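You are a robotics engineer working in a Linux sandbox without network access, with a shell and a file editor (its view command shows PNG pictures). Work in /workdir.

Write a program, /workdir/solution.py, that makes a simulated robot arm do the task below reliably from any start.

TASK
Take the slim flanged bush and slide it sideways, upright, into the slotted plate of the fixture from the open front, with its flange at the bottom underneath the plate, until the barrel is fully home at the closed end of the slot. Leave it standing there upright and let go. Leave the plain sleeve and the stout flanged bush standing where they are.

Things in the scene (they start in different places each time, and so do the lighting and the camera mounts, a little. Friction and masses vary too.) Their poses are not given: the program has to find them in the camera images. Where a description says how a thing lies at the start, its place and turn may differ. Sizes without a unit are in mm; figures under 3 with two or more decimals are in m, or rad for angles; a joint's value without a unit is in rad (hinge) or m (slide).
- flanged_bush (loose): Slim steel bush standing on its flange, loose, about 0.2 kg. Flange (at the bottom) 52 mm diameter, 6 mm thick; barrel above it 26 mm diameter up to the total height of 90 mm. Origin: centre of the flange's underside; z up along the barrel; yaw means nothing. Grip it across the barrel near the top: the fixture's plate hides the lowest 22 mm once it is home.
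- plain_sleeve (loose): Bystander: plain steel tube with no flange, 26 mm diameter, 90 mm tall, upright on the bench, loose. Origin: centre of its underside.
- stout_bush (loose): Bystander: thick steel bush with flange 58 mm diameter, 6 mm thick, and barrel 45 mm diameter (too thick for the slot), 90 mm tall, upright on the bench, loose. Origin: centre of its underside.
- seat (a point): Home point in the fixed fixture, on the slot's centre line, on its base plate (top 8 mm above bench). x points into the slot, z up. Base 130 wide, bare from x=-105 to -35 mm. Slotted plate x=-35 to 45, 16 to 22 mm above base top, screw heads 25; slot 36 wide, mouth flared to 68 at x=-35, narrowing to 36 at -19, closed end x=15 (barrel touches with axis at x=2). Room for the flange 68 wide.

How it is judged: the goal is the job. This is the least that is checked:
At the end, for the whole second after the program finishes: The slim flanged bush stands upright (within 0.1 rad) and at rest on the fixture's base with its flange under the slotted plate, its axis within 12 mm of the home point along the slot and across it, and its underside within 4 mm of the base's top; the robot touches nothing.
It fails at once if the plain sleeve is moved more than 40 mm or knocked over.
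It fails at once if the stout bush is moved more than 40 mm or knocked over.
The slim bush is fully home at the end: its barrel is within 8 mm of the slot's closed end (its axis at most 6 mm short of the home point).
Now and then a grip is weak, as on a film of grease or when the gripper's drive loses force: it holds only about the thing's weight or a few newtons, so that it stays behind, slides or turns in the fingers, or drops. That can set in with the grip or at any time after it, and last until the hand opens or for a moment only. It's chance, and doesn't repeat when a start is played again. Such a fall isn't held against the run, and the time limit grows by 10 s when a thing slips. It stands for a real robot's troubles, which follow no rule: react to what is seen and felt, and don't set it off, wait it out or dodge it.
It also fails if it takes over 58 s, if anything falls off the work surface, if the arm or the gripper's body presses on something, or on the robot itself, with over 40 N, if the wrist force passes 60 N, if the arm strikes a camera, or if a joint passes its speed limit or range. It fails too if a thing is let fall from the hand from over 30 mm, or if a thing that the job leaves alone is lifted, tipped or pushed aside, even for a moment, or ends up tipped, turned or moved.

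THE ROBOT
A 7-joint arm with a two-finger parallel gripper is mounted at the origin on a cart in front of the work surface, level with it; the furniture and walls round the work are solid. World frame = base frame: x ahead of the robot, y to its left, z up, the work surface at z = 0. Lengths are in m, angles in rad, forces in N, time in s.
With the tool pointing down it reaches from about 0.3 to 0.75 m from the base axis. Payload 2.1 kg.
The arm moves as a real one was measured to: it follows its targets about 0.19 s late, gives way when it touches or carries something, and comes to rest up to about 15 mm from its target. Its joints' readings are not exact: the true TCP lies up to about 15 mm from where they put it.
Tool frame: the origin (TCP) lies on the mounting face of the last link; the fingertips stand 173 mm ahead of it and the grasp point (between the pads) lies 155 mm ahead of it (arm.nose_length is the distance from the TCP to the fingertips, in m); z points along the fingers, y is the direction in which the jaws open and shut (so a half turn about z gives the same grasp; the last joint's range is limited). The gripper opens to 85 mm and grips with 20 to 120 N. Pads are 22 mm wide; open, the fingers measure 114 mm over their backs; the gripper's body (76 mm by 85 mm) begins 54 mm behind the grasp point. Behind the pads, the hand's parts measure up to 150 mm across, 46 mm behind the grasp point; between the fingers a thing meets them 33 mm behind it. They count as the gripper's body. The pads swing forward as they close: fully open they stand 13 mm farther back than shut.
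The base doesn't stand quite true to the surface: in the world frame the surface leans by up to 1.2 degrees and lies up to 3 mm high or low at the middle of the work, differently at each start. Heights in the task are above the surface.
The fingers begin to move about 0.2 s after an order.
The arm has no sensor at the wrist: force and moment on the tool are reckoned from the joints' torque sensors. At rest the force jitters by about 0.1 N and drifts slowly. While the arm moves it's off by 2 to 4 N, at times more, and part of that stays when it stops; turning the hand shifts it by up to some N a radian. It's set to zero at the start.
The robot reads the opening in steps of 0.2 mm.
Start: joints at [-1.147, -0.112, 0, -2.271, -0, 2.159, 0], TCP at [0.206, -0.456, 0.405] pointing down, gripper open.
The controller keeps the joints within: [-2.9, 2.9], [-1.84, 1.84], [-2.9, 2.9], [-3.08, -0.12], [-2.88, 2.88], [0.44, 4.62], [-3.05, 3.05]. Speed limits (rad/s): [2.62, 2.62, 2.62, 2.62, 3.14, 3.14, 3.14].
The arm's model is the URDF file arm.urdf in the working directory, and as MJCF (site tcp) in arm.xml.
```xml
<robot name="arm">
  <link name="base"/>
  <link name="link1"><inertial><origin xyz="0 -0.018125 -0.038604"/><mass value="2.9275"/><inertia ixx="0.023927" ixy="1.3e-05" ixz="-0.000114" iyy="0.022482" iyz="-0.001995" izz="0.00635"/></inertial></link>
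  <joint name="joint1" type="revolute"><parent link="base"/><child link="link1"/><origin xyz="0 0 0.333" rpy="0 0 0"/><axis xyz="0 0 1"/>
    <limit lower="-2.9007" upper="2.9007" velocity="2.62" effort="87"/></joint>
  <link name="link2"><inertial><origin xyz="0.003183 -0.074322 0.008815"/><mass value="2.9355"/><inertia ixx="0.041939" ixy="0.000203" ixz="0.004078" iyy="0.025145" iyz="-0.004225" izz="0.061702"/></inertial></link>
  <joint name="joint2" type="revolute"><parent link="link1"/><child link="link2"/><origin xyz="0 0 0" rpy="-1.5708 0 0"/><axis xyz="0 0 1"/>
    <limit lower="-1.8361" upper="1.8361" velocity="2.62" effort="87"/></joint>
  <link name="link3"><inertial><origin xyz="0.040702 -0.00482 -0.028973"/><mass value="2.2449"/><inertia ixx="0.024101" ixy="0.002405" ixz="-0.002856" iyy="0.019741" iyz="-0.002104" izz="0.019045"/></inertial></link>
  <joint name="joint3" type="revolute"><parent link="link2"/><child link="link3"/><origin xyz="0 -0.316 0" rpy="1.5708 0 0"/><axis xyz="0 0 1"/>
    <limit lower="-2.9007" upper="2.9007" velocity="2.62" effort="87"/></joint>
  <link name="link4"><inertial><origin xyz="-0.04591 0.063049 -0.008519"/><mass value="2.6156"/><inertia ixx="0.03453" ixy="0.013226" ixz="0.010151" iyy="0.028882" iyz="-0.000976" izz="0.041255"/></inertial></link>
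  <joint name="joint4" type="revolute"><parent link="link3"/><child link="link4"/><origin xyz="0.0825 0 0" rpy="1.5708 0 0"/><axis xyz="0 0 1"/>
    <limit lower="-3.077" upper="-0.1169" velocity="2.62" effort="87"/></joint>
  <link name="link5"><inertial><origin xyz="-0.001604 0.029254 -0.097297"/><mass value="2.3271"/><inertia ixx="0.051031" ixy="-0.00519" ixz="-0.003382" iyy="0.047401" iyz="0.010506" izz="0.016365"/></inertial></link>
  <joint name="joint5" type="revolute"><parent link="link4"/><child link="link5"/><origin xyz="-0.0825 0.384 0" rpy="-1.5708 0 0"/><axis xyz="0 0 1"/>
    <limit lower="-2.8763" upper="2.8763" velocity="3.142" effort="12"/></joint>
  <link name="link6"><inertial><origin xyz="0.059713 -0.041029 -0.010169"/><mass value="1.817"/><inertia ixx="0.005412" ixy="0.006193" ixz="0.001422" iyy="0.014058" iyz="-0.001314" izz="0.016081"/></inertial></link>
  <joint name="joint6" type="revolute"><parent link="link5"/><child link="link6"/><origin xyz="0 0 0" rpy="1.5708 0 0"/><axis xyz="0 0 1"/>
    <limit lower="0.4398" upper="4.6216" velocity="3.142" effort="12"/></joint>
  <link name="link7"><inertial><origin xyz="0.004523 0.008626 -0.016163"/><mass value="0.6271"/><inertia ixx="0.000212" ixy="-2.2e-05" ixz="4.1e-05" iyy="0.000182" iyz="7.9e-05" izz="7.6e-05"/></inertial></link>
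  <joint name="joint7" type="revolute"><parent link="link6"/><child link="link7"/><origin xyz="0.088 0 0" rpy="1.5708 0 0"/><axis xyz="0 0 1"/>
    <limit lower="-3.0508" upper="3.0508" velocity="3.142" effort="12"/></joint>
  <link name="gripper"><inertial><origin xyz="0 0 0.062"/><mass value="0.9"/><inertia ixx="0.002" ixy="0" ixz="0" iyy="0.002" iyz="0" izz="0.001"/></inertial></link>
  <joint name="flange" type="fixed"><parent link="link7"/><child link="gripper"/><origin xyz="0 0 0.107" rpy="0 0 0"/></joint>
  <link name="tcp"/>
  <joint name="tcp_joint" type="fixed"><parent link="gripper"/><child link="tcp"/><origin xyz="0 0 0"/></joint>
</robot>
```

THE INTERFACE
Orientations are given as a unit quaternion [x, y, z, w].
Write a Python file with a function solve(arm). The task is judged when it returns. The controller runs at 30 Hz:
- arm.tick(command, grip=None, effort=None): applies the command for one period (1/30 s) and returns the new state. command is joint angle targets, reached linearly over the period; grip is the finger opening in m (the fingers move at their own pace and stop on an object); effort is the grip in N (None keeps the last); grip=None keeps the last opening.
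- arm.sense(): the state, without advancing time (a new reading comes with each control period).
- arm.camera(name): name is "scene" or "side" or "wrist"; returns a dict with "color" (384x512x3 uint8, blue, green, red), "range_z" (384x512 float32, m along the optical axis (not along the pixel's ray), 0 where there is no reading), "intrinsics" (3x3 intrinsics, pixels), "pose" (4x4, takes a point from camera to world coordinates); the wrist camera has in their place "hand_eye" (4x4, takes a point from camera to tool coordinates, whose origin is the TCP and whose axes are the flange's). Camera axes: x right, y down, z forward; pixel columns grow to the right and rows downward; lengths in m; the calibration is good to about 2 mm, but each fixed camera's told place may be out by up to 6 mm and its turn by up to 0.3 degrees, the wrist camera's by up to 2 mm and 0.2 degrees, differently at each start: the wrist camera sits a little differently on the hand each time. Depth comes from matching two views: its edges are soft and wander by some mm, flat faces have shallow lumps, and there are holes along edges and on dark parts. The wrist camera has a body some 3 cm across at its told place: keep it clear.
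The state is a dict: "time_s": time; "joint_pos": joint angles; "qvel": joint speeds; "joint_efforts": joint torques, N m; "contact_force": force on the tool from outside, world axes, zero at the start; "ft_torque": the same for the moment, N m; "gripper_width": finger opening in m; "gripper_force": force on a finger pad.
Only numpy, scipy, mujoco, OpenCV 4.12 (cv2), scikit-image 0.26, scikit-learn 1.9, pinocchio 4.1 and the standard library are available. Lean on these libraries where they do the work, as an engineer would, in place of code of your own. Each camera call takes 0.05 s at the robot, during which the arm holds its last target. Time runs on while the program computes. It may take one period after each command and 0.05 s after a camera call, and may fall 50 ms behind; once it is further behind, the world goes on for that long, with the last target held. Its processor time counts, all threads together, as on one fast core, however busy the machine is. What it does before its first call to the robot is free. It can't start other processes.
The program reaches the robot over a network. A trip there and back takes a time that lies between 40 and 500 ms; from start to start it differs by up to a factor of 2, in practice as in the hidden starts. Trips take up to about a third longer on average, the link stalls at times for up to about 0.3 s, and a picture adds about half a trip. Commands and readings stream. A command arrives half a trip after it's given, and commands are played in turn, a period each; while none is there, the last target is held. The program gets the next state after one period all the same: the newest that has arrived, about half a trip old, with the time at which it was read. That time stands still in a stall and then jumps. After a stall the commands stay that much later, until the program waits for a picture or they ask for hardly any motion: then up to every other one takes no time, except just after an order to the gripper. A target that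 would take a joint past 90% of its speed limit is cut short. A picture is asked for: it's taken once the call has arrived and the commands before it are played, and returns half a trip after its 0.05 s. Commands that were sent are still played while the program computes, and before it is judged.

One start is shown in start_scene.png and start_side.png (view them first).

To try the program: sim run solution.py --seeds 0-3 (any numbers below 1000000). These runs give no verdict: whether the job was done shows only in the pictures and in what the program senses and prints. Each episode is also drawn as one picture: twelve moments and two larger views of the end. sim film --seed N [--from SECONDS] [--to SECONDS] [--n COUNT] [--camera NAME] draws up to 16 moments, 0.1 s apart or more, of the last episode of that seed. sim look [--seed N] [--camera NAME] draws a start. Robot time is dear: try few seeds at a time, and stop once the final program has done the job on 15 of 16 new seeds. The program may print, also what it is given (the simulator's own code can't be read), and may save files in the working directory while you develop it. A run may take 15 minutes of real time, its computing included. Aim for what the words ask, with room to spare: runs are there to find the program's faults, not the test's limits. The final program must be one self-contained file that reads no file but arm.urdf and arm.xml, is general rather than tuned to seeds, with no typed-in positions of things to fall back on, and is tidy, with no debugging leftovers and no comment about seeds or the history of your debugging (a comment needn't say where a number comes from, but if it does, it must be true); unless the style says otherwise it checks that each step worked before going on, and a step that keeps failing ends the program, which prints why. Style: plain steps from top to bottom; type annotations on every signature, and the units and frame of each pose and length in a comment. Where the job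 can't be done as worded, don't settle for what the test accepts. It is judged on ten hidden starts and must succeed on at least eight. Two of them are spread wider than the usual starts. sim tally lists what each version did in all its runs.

View /workdir/start_scene.png

View /workdir/start_side.png

```bash
cd /workdir; ls -la; cat arm.xml; sim --help; sim run --help; sim look --help; nproc
```

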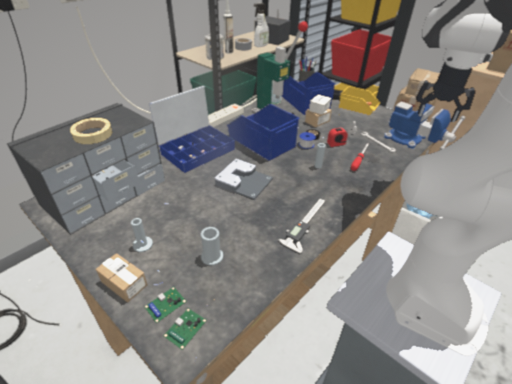

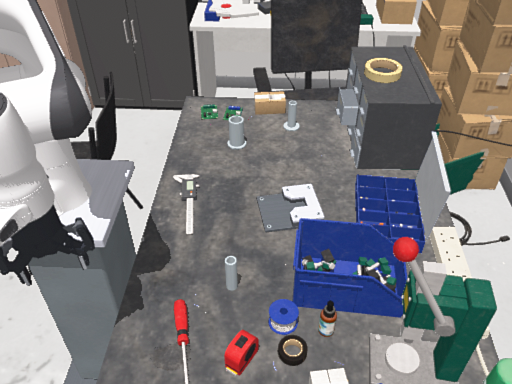

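```text
total 548
drwxr-xr-x  3 agent agent   4096 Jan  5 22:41 .
drwxr-xr-x 23 root  root    4096 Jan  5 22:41 ..
-rw-r--r--  1 agent agent   3543 Jan  1  1970 arm.urdf
-rw-r--r--  1 agent agent   2513 Jan  1  1970 arm.xml
drwxr-xr-x  2 agent agent   4096 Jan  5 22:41 pics
-rw-r--r--  1 agent agent 250277 Jan  1  1970 start_scene.png
-rw-r--r--  1 agent agent 282695 Jan  1  1970 start_side.png
<mujoco model="arm">
  <compiler angle="radian" eulerseq="XYZ"/>
  <worldbody>
    <body name="link1" pos="0 0 0.333" euler="0 0 0">
      <joint name="joint1" axis="0 0 1" range="-2.9007 2.9007" armature="0.175"/>
      <inertial pos="0 -0.018125 -0.038604" mass="2.9275" fullinertia="0.023927 0.022482 0.00635 1.3e-05 -0.000114 -0.001995"/>
      <body name="link2" pos="0 0 0" euler="-1.5708 0 0">
        <joint name="joint2" axis="0 0 1" range="-1.8361 1.8361" armature="0.14"/>
        <inertial pos="0.003183 -0.074322 0.008815" mass="2.9355" fullinertia="0.041939 0.025145 0.061702 0.000203 0.004078 -0.004225"/>
        <body name="link3" pos="0 -0.316 0" euler="1.5708 0 0">
          <joint name="joint3" axis="0 0 1" range="-2.9007 2.9007" armature="0.111"/>
          <inertial pos="0.040702 -0.00482 -0.028973" mass="2.2449" fullinertia="0.024101 0.019741 0.019045 0.002405 -0.002856 -0.002104"/>
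          <body name="link4" pos="0.0825 0 0" euler="1.5708 0 0">
            <joint name="joint4" axis="0 0 1" range="-3.077 -0.1169" armature="0.136"/>
            <inertial pos="-0.04591 0.063049 -0.008519" mass="2.6156" fullinertia="0.03453 0.028882 0.041255 0.013226 0.010151 -0.000976"/>
            <body name="link5" pos="-0.0825 0.384 0" euler="-1.5708 0 0">
              <joint name="joint5" axis="0 0 1" range="-2.8763 2.8763" armature="0.0451"/>
              <inertial pos="-0.001604 0.029254 -0.097297" mass="2.3271" fullinertia="0.051031 0.047401 0.016365 -0.00519 -0.003382 0.010506"/>
              <body name="link6" pos="0 0 0" euler="1.5708 0 0">
                <joint name="joint6" axis="0 0 1" range="0.4398 4.6216" armature="0.0313"/>
                <inertial pos="0.059713 -0.041029 -0.010169" mass="1.817" fullinertia="0.005412 0.014058 0.016081 0.006193 0.001422 -0.001314"/>
                <body name="link7" pos="0.088 0 0" euler="1.5708 0 0">
                  <joint name="joint7" axis="0 0 1" range="-3.0508 3.0508" armature="0.0281"/>
                  <inertial pos="0.004523 0.008626 -0.016163" mass="0.6271" fullinertia="0.000212 0.000182 7.6e-05 -2.2e-05 4.1e-05 7.9e-05"/>
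                  <body name="gripper" pos="0 0 0.107" euler="0 0 0">
                    <inertial pos="0 0 0.062" mass="0.9" diaginertia="0.002 0.002 0.001"/>
                    <site name="tcp" pos="0 0 0"/>
                  </body>
                </body>
              </body>
            </body>
          </body>
        </body>
      </body>
    </body>
  </worldbody>
</mujoco>usage: sim [-h] {run,look,film,tally} ...

positional arguments:
  {run,look,film,tally}

options:
  -h, --help            show this help message and exit
usage: sim run [-h] [--seeds SEEDS] [--film] program

positional arguments:
  program

options:
  -h, --help     show this help message and exit
  --seeds SEEDS
  --film
usage: sim look [-h] [--seed SEED] [--camera CAMERA]

options:
  -h, --help       show this help message and exit
  --seed SEED
  --camera CAMERA
4
```

```bash
cd /workdir; for s in 1 2 3 4 5 6; do sim look --seed $s; done; sim look --seed 1 --camera wrist; ls pics; sim tally
```

```text
picture: /workdir/pics/look_1.png
picture: /workdir/pics/look_2.png
picture: /workdir/pics/look_3.png
picture: /workdir/pics/look_4.png
picture: /workdir/pics/look_5.png
picture: /workdir/pics/look_6.png
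picture: /workdir/pics/look_7.png
look_1.png
look_2.png
look_3.png
look_4.png
look_5.png
look_6.png
look_7.png
no runs yet
```

```bash
cd /workdir; python -c "
import cv2,numpy as np
I=[cv2.imread(f'pics/look_{i}.png') for i in range(1,8)]
print([i.shape for i in I])
cv2.imwrite('m.png',np.vstack([np.hstack(I[0:2]),np.hstack(I[2:4]),np.hstack(I[4:6])]))"
```

View /workdir/m.png

View /workdir/pics/look_7.png

```text
[(384, 512, 3), (384, 512, 3), (384, 512, 3), (384, 512, 3), (384, 512, 3), (384, 512, 3), (384, 512, 3)]
```

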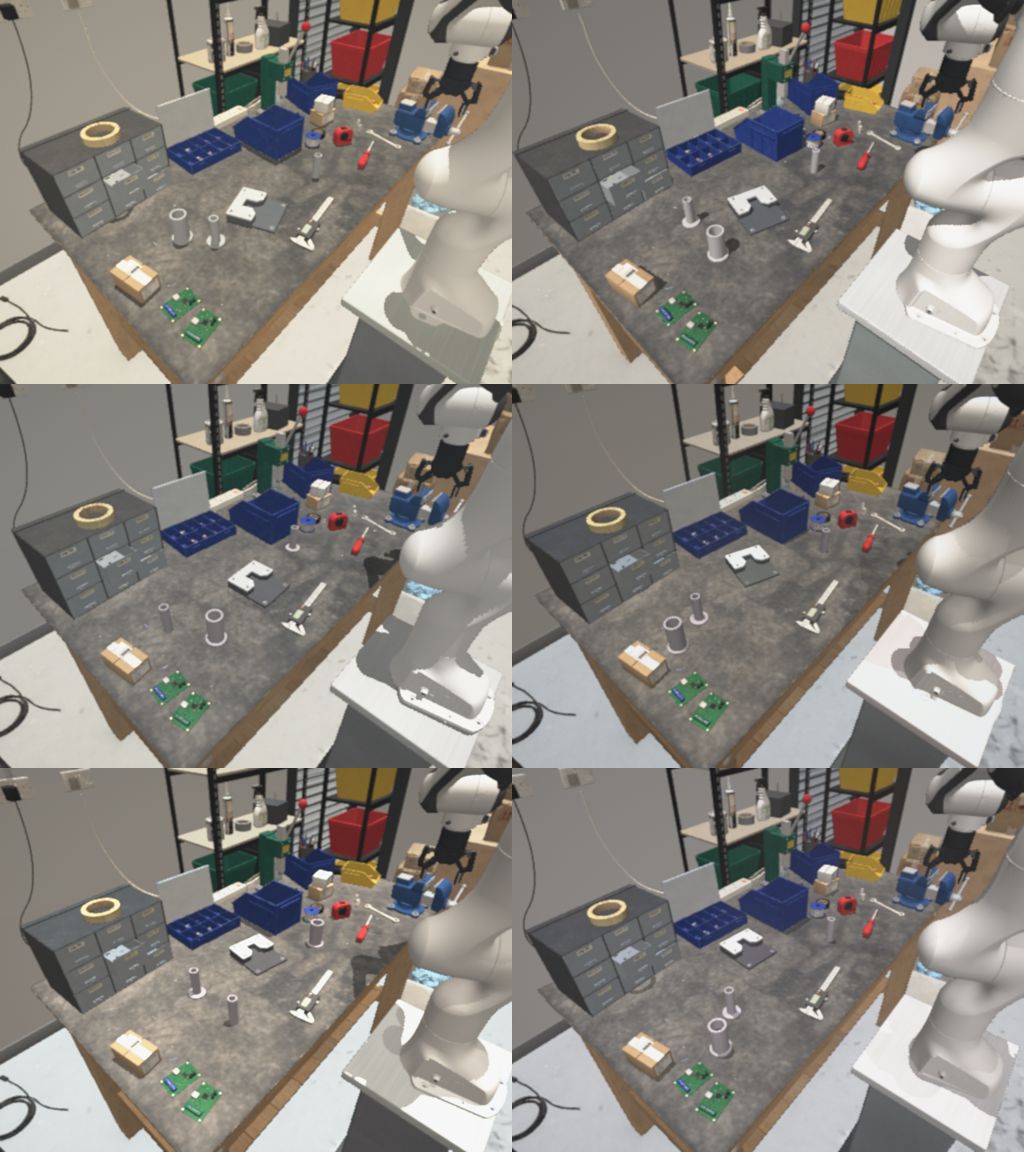

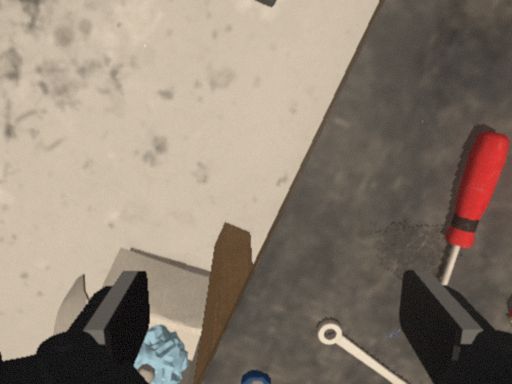

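```bash
cd /workdir; mkdir -p data; cat > cap0.py <<'E'
import numpy as np, pickle, time
def solve(arm):
    np.set_printoptions(precision=4,suppress=True)
    d={}
    print(arm.sense(), arm.nose_length)
    for n in ("scene","side","wrist"):
        d[n]=arm.camera(n); print(n,arm.sense()['time_s'],d[n]['intrinsics'],d[n].get('pose',d[n].get('hand_eye')))
    d['s']=arm.sense()
    pickle.dump(d,open('data/c0_%d.pkl'%(time.time()*1000),'wb'))
E
sim run cap0.py --seeds 3; ls data
```

```text
seed 3: ran (2.1 s)
  peaks (forces smoothed over 0.04 s; joint_speed as a share of its limit): {'wrist_N': 0.05, 'joint_speed': 0.0}
  printed:
    {'time_s': 0.0, 'joint_pos': array([-1.147 , -0.1127,  0.0002, -2.2701,  0.    ,  2.1594,  0.    ]), 'qvel': array([ 0.0002,  0.0007, -0.0002, -0.0011, -0.0001, -0.0012,  0.0016]), 'joint_efforts': array([ -0.5625, -26.5831,  -0.7337,  22.4913,   0.6629,   2.3271,
             0.0263]), 'contact_force': array([0., 0., 0.]), 'ft_torque': array([-0.0015, -0.0021, -0.0032]), 'gripper_force': 0.0, 'gripper_width': 0.085329} 0.1734
    scene 0.2 [[340.4303   0.     256.176 ]
     [  0.     340.4303 190.6678]
     [  0.       0.       1.    ]] [[-0.7387 -0.4225  0.5253 -0.0349]
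     [-0.6741  0.463  -0.5756  0.6264]
     [-0.     -0.7792 -0.6267  0.7026]
     [ 0.      0.      0.      1.    ]]
    side 0.4667 [[497.3591   0.     254.6353]
     [  0.     497.3591 189.6275]
     [  0.       0.       1.    ]] [[ 0.9977  0.0664 -0.0132  0.5438]
     [ 0.0539 -0.6611  0.7484 -0.9832]
     [ 0.041  -0.7474 -0.6631  0.9131]
     [ 0.      0.      0.      1.    ]]
    wrist 0.7333 [[424.2166   0.     252.5146]
     [  0.     424.2166 198.3287]
     [  0.       0.       1.    ]] [[ 0.0004  0.9612  0.2759 -0.0699]
     [-1.      0.0002  0.001   0.0085]
     [ 0.0009 -0.2759  0.9612  0.0304]
     [ 0.      0.      0.      1.    ]]
1 run
c0_1799215794536.pkl
```

```bash
cd /workdir; cat > viz.py <<'E'
import numpy as np, cv2, pickle, glob
def cloud(c,T):
    z=c['range_z'];K=c['intrinsics'];v,u=np.nonzero(z>0);d=z[v,u]
    P=np.c_[(u-K[0,2])/K[0,0]*d,(v-K[1,2])/K[1,1]*d,d]
    return P@T[:3,:3].T+T[:3,3], c['color'][v,u]
def top(P,C,x0=.15,x1=.95,y0=-.6,y1=.6,res=.002,z0=-.02,z1=.12):
    m=(P[:,0]>x0)&(P[:,0]<x1)&(P[:,1]>y0)&(P[:,1]<y1)&(P[:,2]<.35)&(P[:,2]>-.05)
    P=P[m];C=C[m];o=np.argsort(P[:,2]);P=P[o];C=C[o]
    i=((x1-P[:,0])/res).astype(int);j=((y1-P[:,1])/res).astype(int)
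    H=np.zeros((int((x1-x0)/res)+1,int((y1-y0)/res)+1,3),np.uint8);I=H.copy()
    H[i,j]=cv2.applyColorMap(np.clip((P[:,2]-z0)/(z1-z0)*255,0,255).astype(np.uint8)[:,None],cv2.COLORMAP_TURBO)[:,0];I[i,j]=C
    return H,I
E
python -c "
from viz import *
d=pickle.load(open(glob.glob('data/c0*')[0],'rb'))
r=[np.hstack(top(*cloud(d[n],d[n]['pose']))) for n in ('scene','side')]
D=np.hstack([cv2.applyColorMap(np.clip((d[n]['range_z']-.5)*200,0,255).astype(np.uint8),cv2.COLORMAP_TURBO) for n in ('scene','side')])
r.append(cv2.resize(D,(r[0].shape[1],450)))
cv2.imwrite('m.png',np.vstack(r))"
```

View /workdir/m.png

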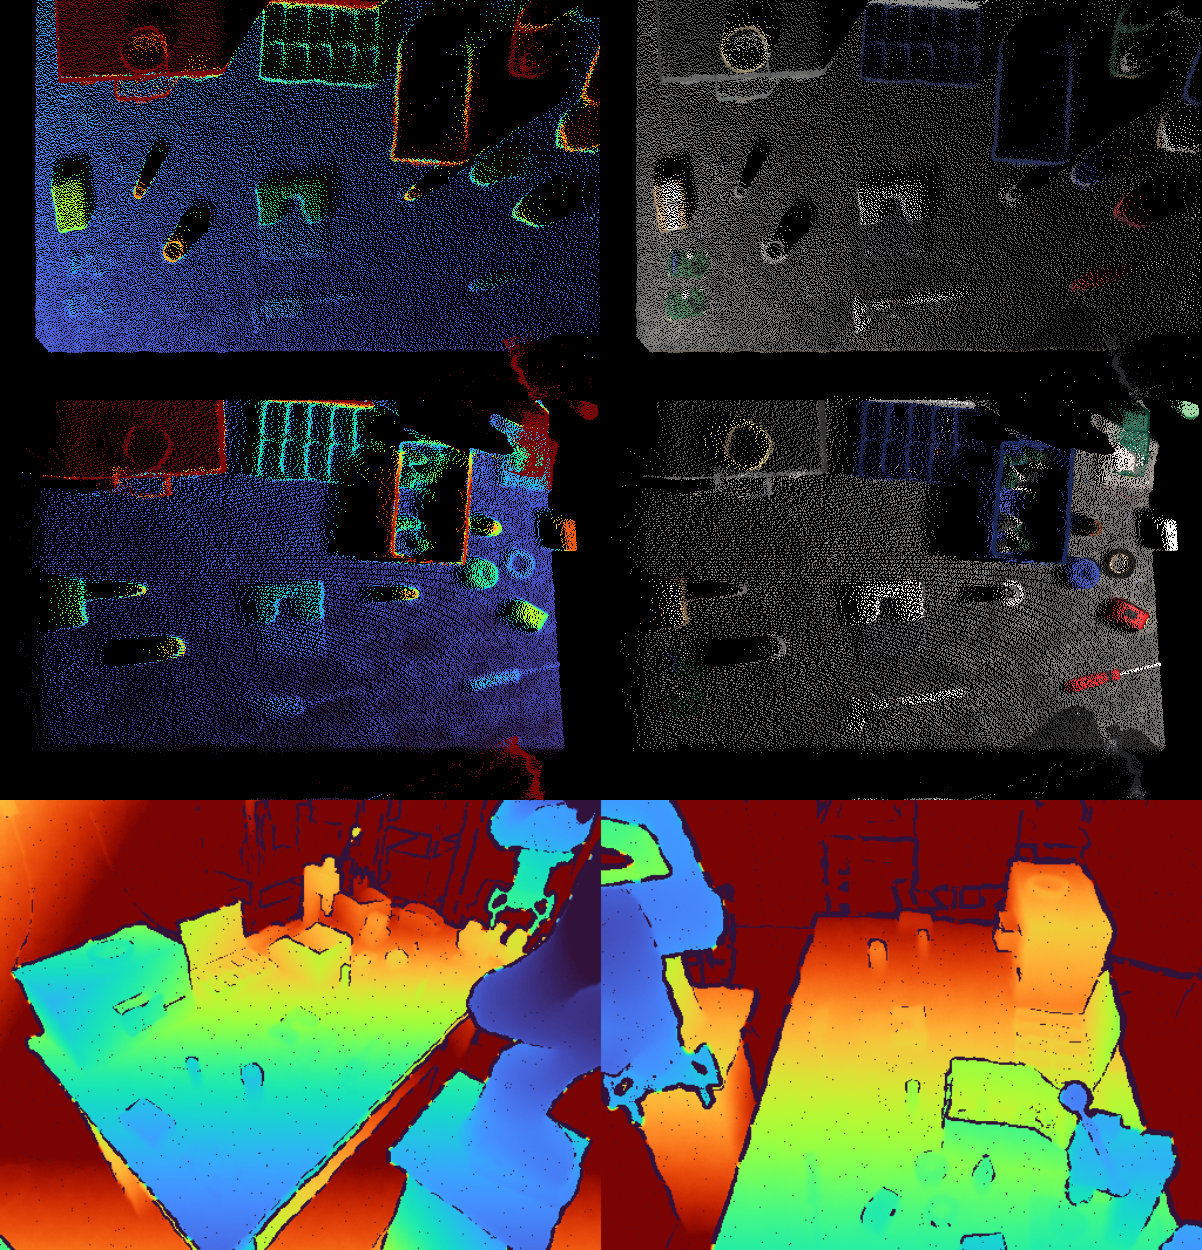

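```bash
cd /workdir; cat > cap1.py <<'E'
import numpy as np, pickle, time, mujoco
from scipy.spatial.transform import Rotation as Rot
M=mujoco.MjModel.from_xml_path('arm.xml');D=mujoco.MjData(M)
def fk(q):
    D.qpos[:]=q;mujoco.mj_kinematics(M,D);mujoco.mj_comPos(M,D)
    T=np.eye(4);T[:3,:3]=D.site_xmat[0].reshape(3,3);T[:3,3]=D.site_xpos[0];return T
def ik(p,R,q):
    q=q.copy();p=p-R[:,2]*.155
    for i in range(30):
        T=fk(q);e=np.r_[p-T[:3,3],Rot.from_matrix(R@T[:3,:3].T).as_rotvec()]
        if np.abs(e).max()<1e-5:break
        J=np.zeros((6,7));mujoco.mj_jacSite(M,D,J[:3],J[3:],0);J[:,2]=0
        dq=J.T@np.linalg.solve(J@J.T+1e-5*np.eye(6),e);q+=dq*min(1,.3/np.abs(dq).max())
    return q
def down(y): return Rot.from_euler('z',y).as_matrix()@np.diag([1.,-1,-1])
def solve(arm):
    log=[];pics=[];S={'q':arm.sense()['joint_pos'].copy()}
    def tick(q,**k):
        S['q']=q;s=arm.tick(q,**k);log.append((q.copy(),s));return s
    def hold(t,**k):
        for i in range(int(t*30)):tick(S['q'],**k)
    def go(p,yaw,T):
        T0=fk(S['q']);p0=T0[:3,3]+.155*T0[:3,2];y0=np.arctan2(T0[1,0],T0[0,0]);n=int(T*30)
        for i in range(1,n+1):
            s=i/n;s=s**3*(10-15*s+6*s*s);tick(ik(p0+(np.array(p)-p0)*s,down(y0+(yaw-y0)*s),S['q']))
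    def pic(n):
        c=arm.camera('wrist');s=tick(S['q']);c['T']=fk(s['joint_pos']);c['n']=n;pics.append(c)
    go([.563,-.215,.2],0,2);hold(.8);pic('bush')
    go([.563,-.215,.135],0,1);hold(.8);pic('bush low')
    go([.563,-.215,.2],0,.7)
    go([.57,.325,.2],0,2.2);hold(.8);pic('sleeve')
    go([.56,.02,.2],0,1.6);hold(.8);pic('fix')
    go([.56,.02,.1],0,1);hold(.8);pic('fix low')
    go([.49,.02,.1],0,2);hold(.8);pic('fix back')
    go([.56,.02,.1],0,3);hold(.6)
    go([.56,.02,.085],0,1.5);hold(.6)
    go([.56,.02,.1],0,1.5);hold(.6)
    go([.56,.035,.1],0,1.5);hold(.6)
    go([.56,.02,.1],0,1.5);hold(.6)
    go([.52,.02,.1],1.57,2);hold(.8);pic('fix side')
    pickle.dump((log,pics),open('data/c1.pkl','wb'))
E
sim run cap1.py --seeds 3; python -c "import matplotlib; print('mpl')"
python -c "
from viz import *
log,pics=pickle.load(open('data/c1.pkl','rb'))
r=[]
for c in pics:
    T=c['T']@c['hand_eye'];P,C=cloud(c,T);h=np.zeros((384,512));h[c['range_z']>0]=P[:,2]+.02
    H=cv2.applyColorMap(np.clip(h/.13*255,0,255).astype(np.uint8),cv2.COLORMAP_TURBO)
    r.append(np.hstack([c['color'],H]))
r.append(r[0]*0)
cv2.imwrite('m.png',np.hstack([np.vstack(r[:4]),np.vstack(r[4:])]))"
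```

View /workdir/m.png

```text
seed 3: ran (33.67 s)
  peaks (forces smoothed over 0.04 s; joint_speed as a share of its limit): {'wrist_N': 2.32, 'joint_speed': 0.46}
seed 3 drawn, picture: /workdir/pics/film_2_3.png
1 run
Traceback (most recent call last):
  File "<string>", line 1, in <module>
    import matplotlib; print('mpl')
    ^^^^^^^^^^^^^^^^^
ModuleNotFoundError: No module named 'matplotlib'
```

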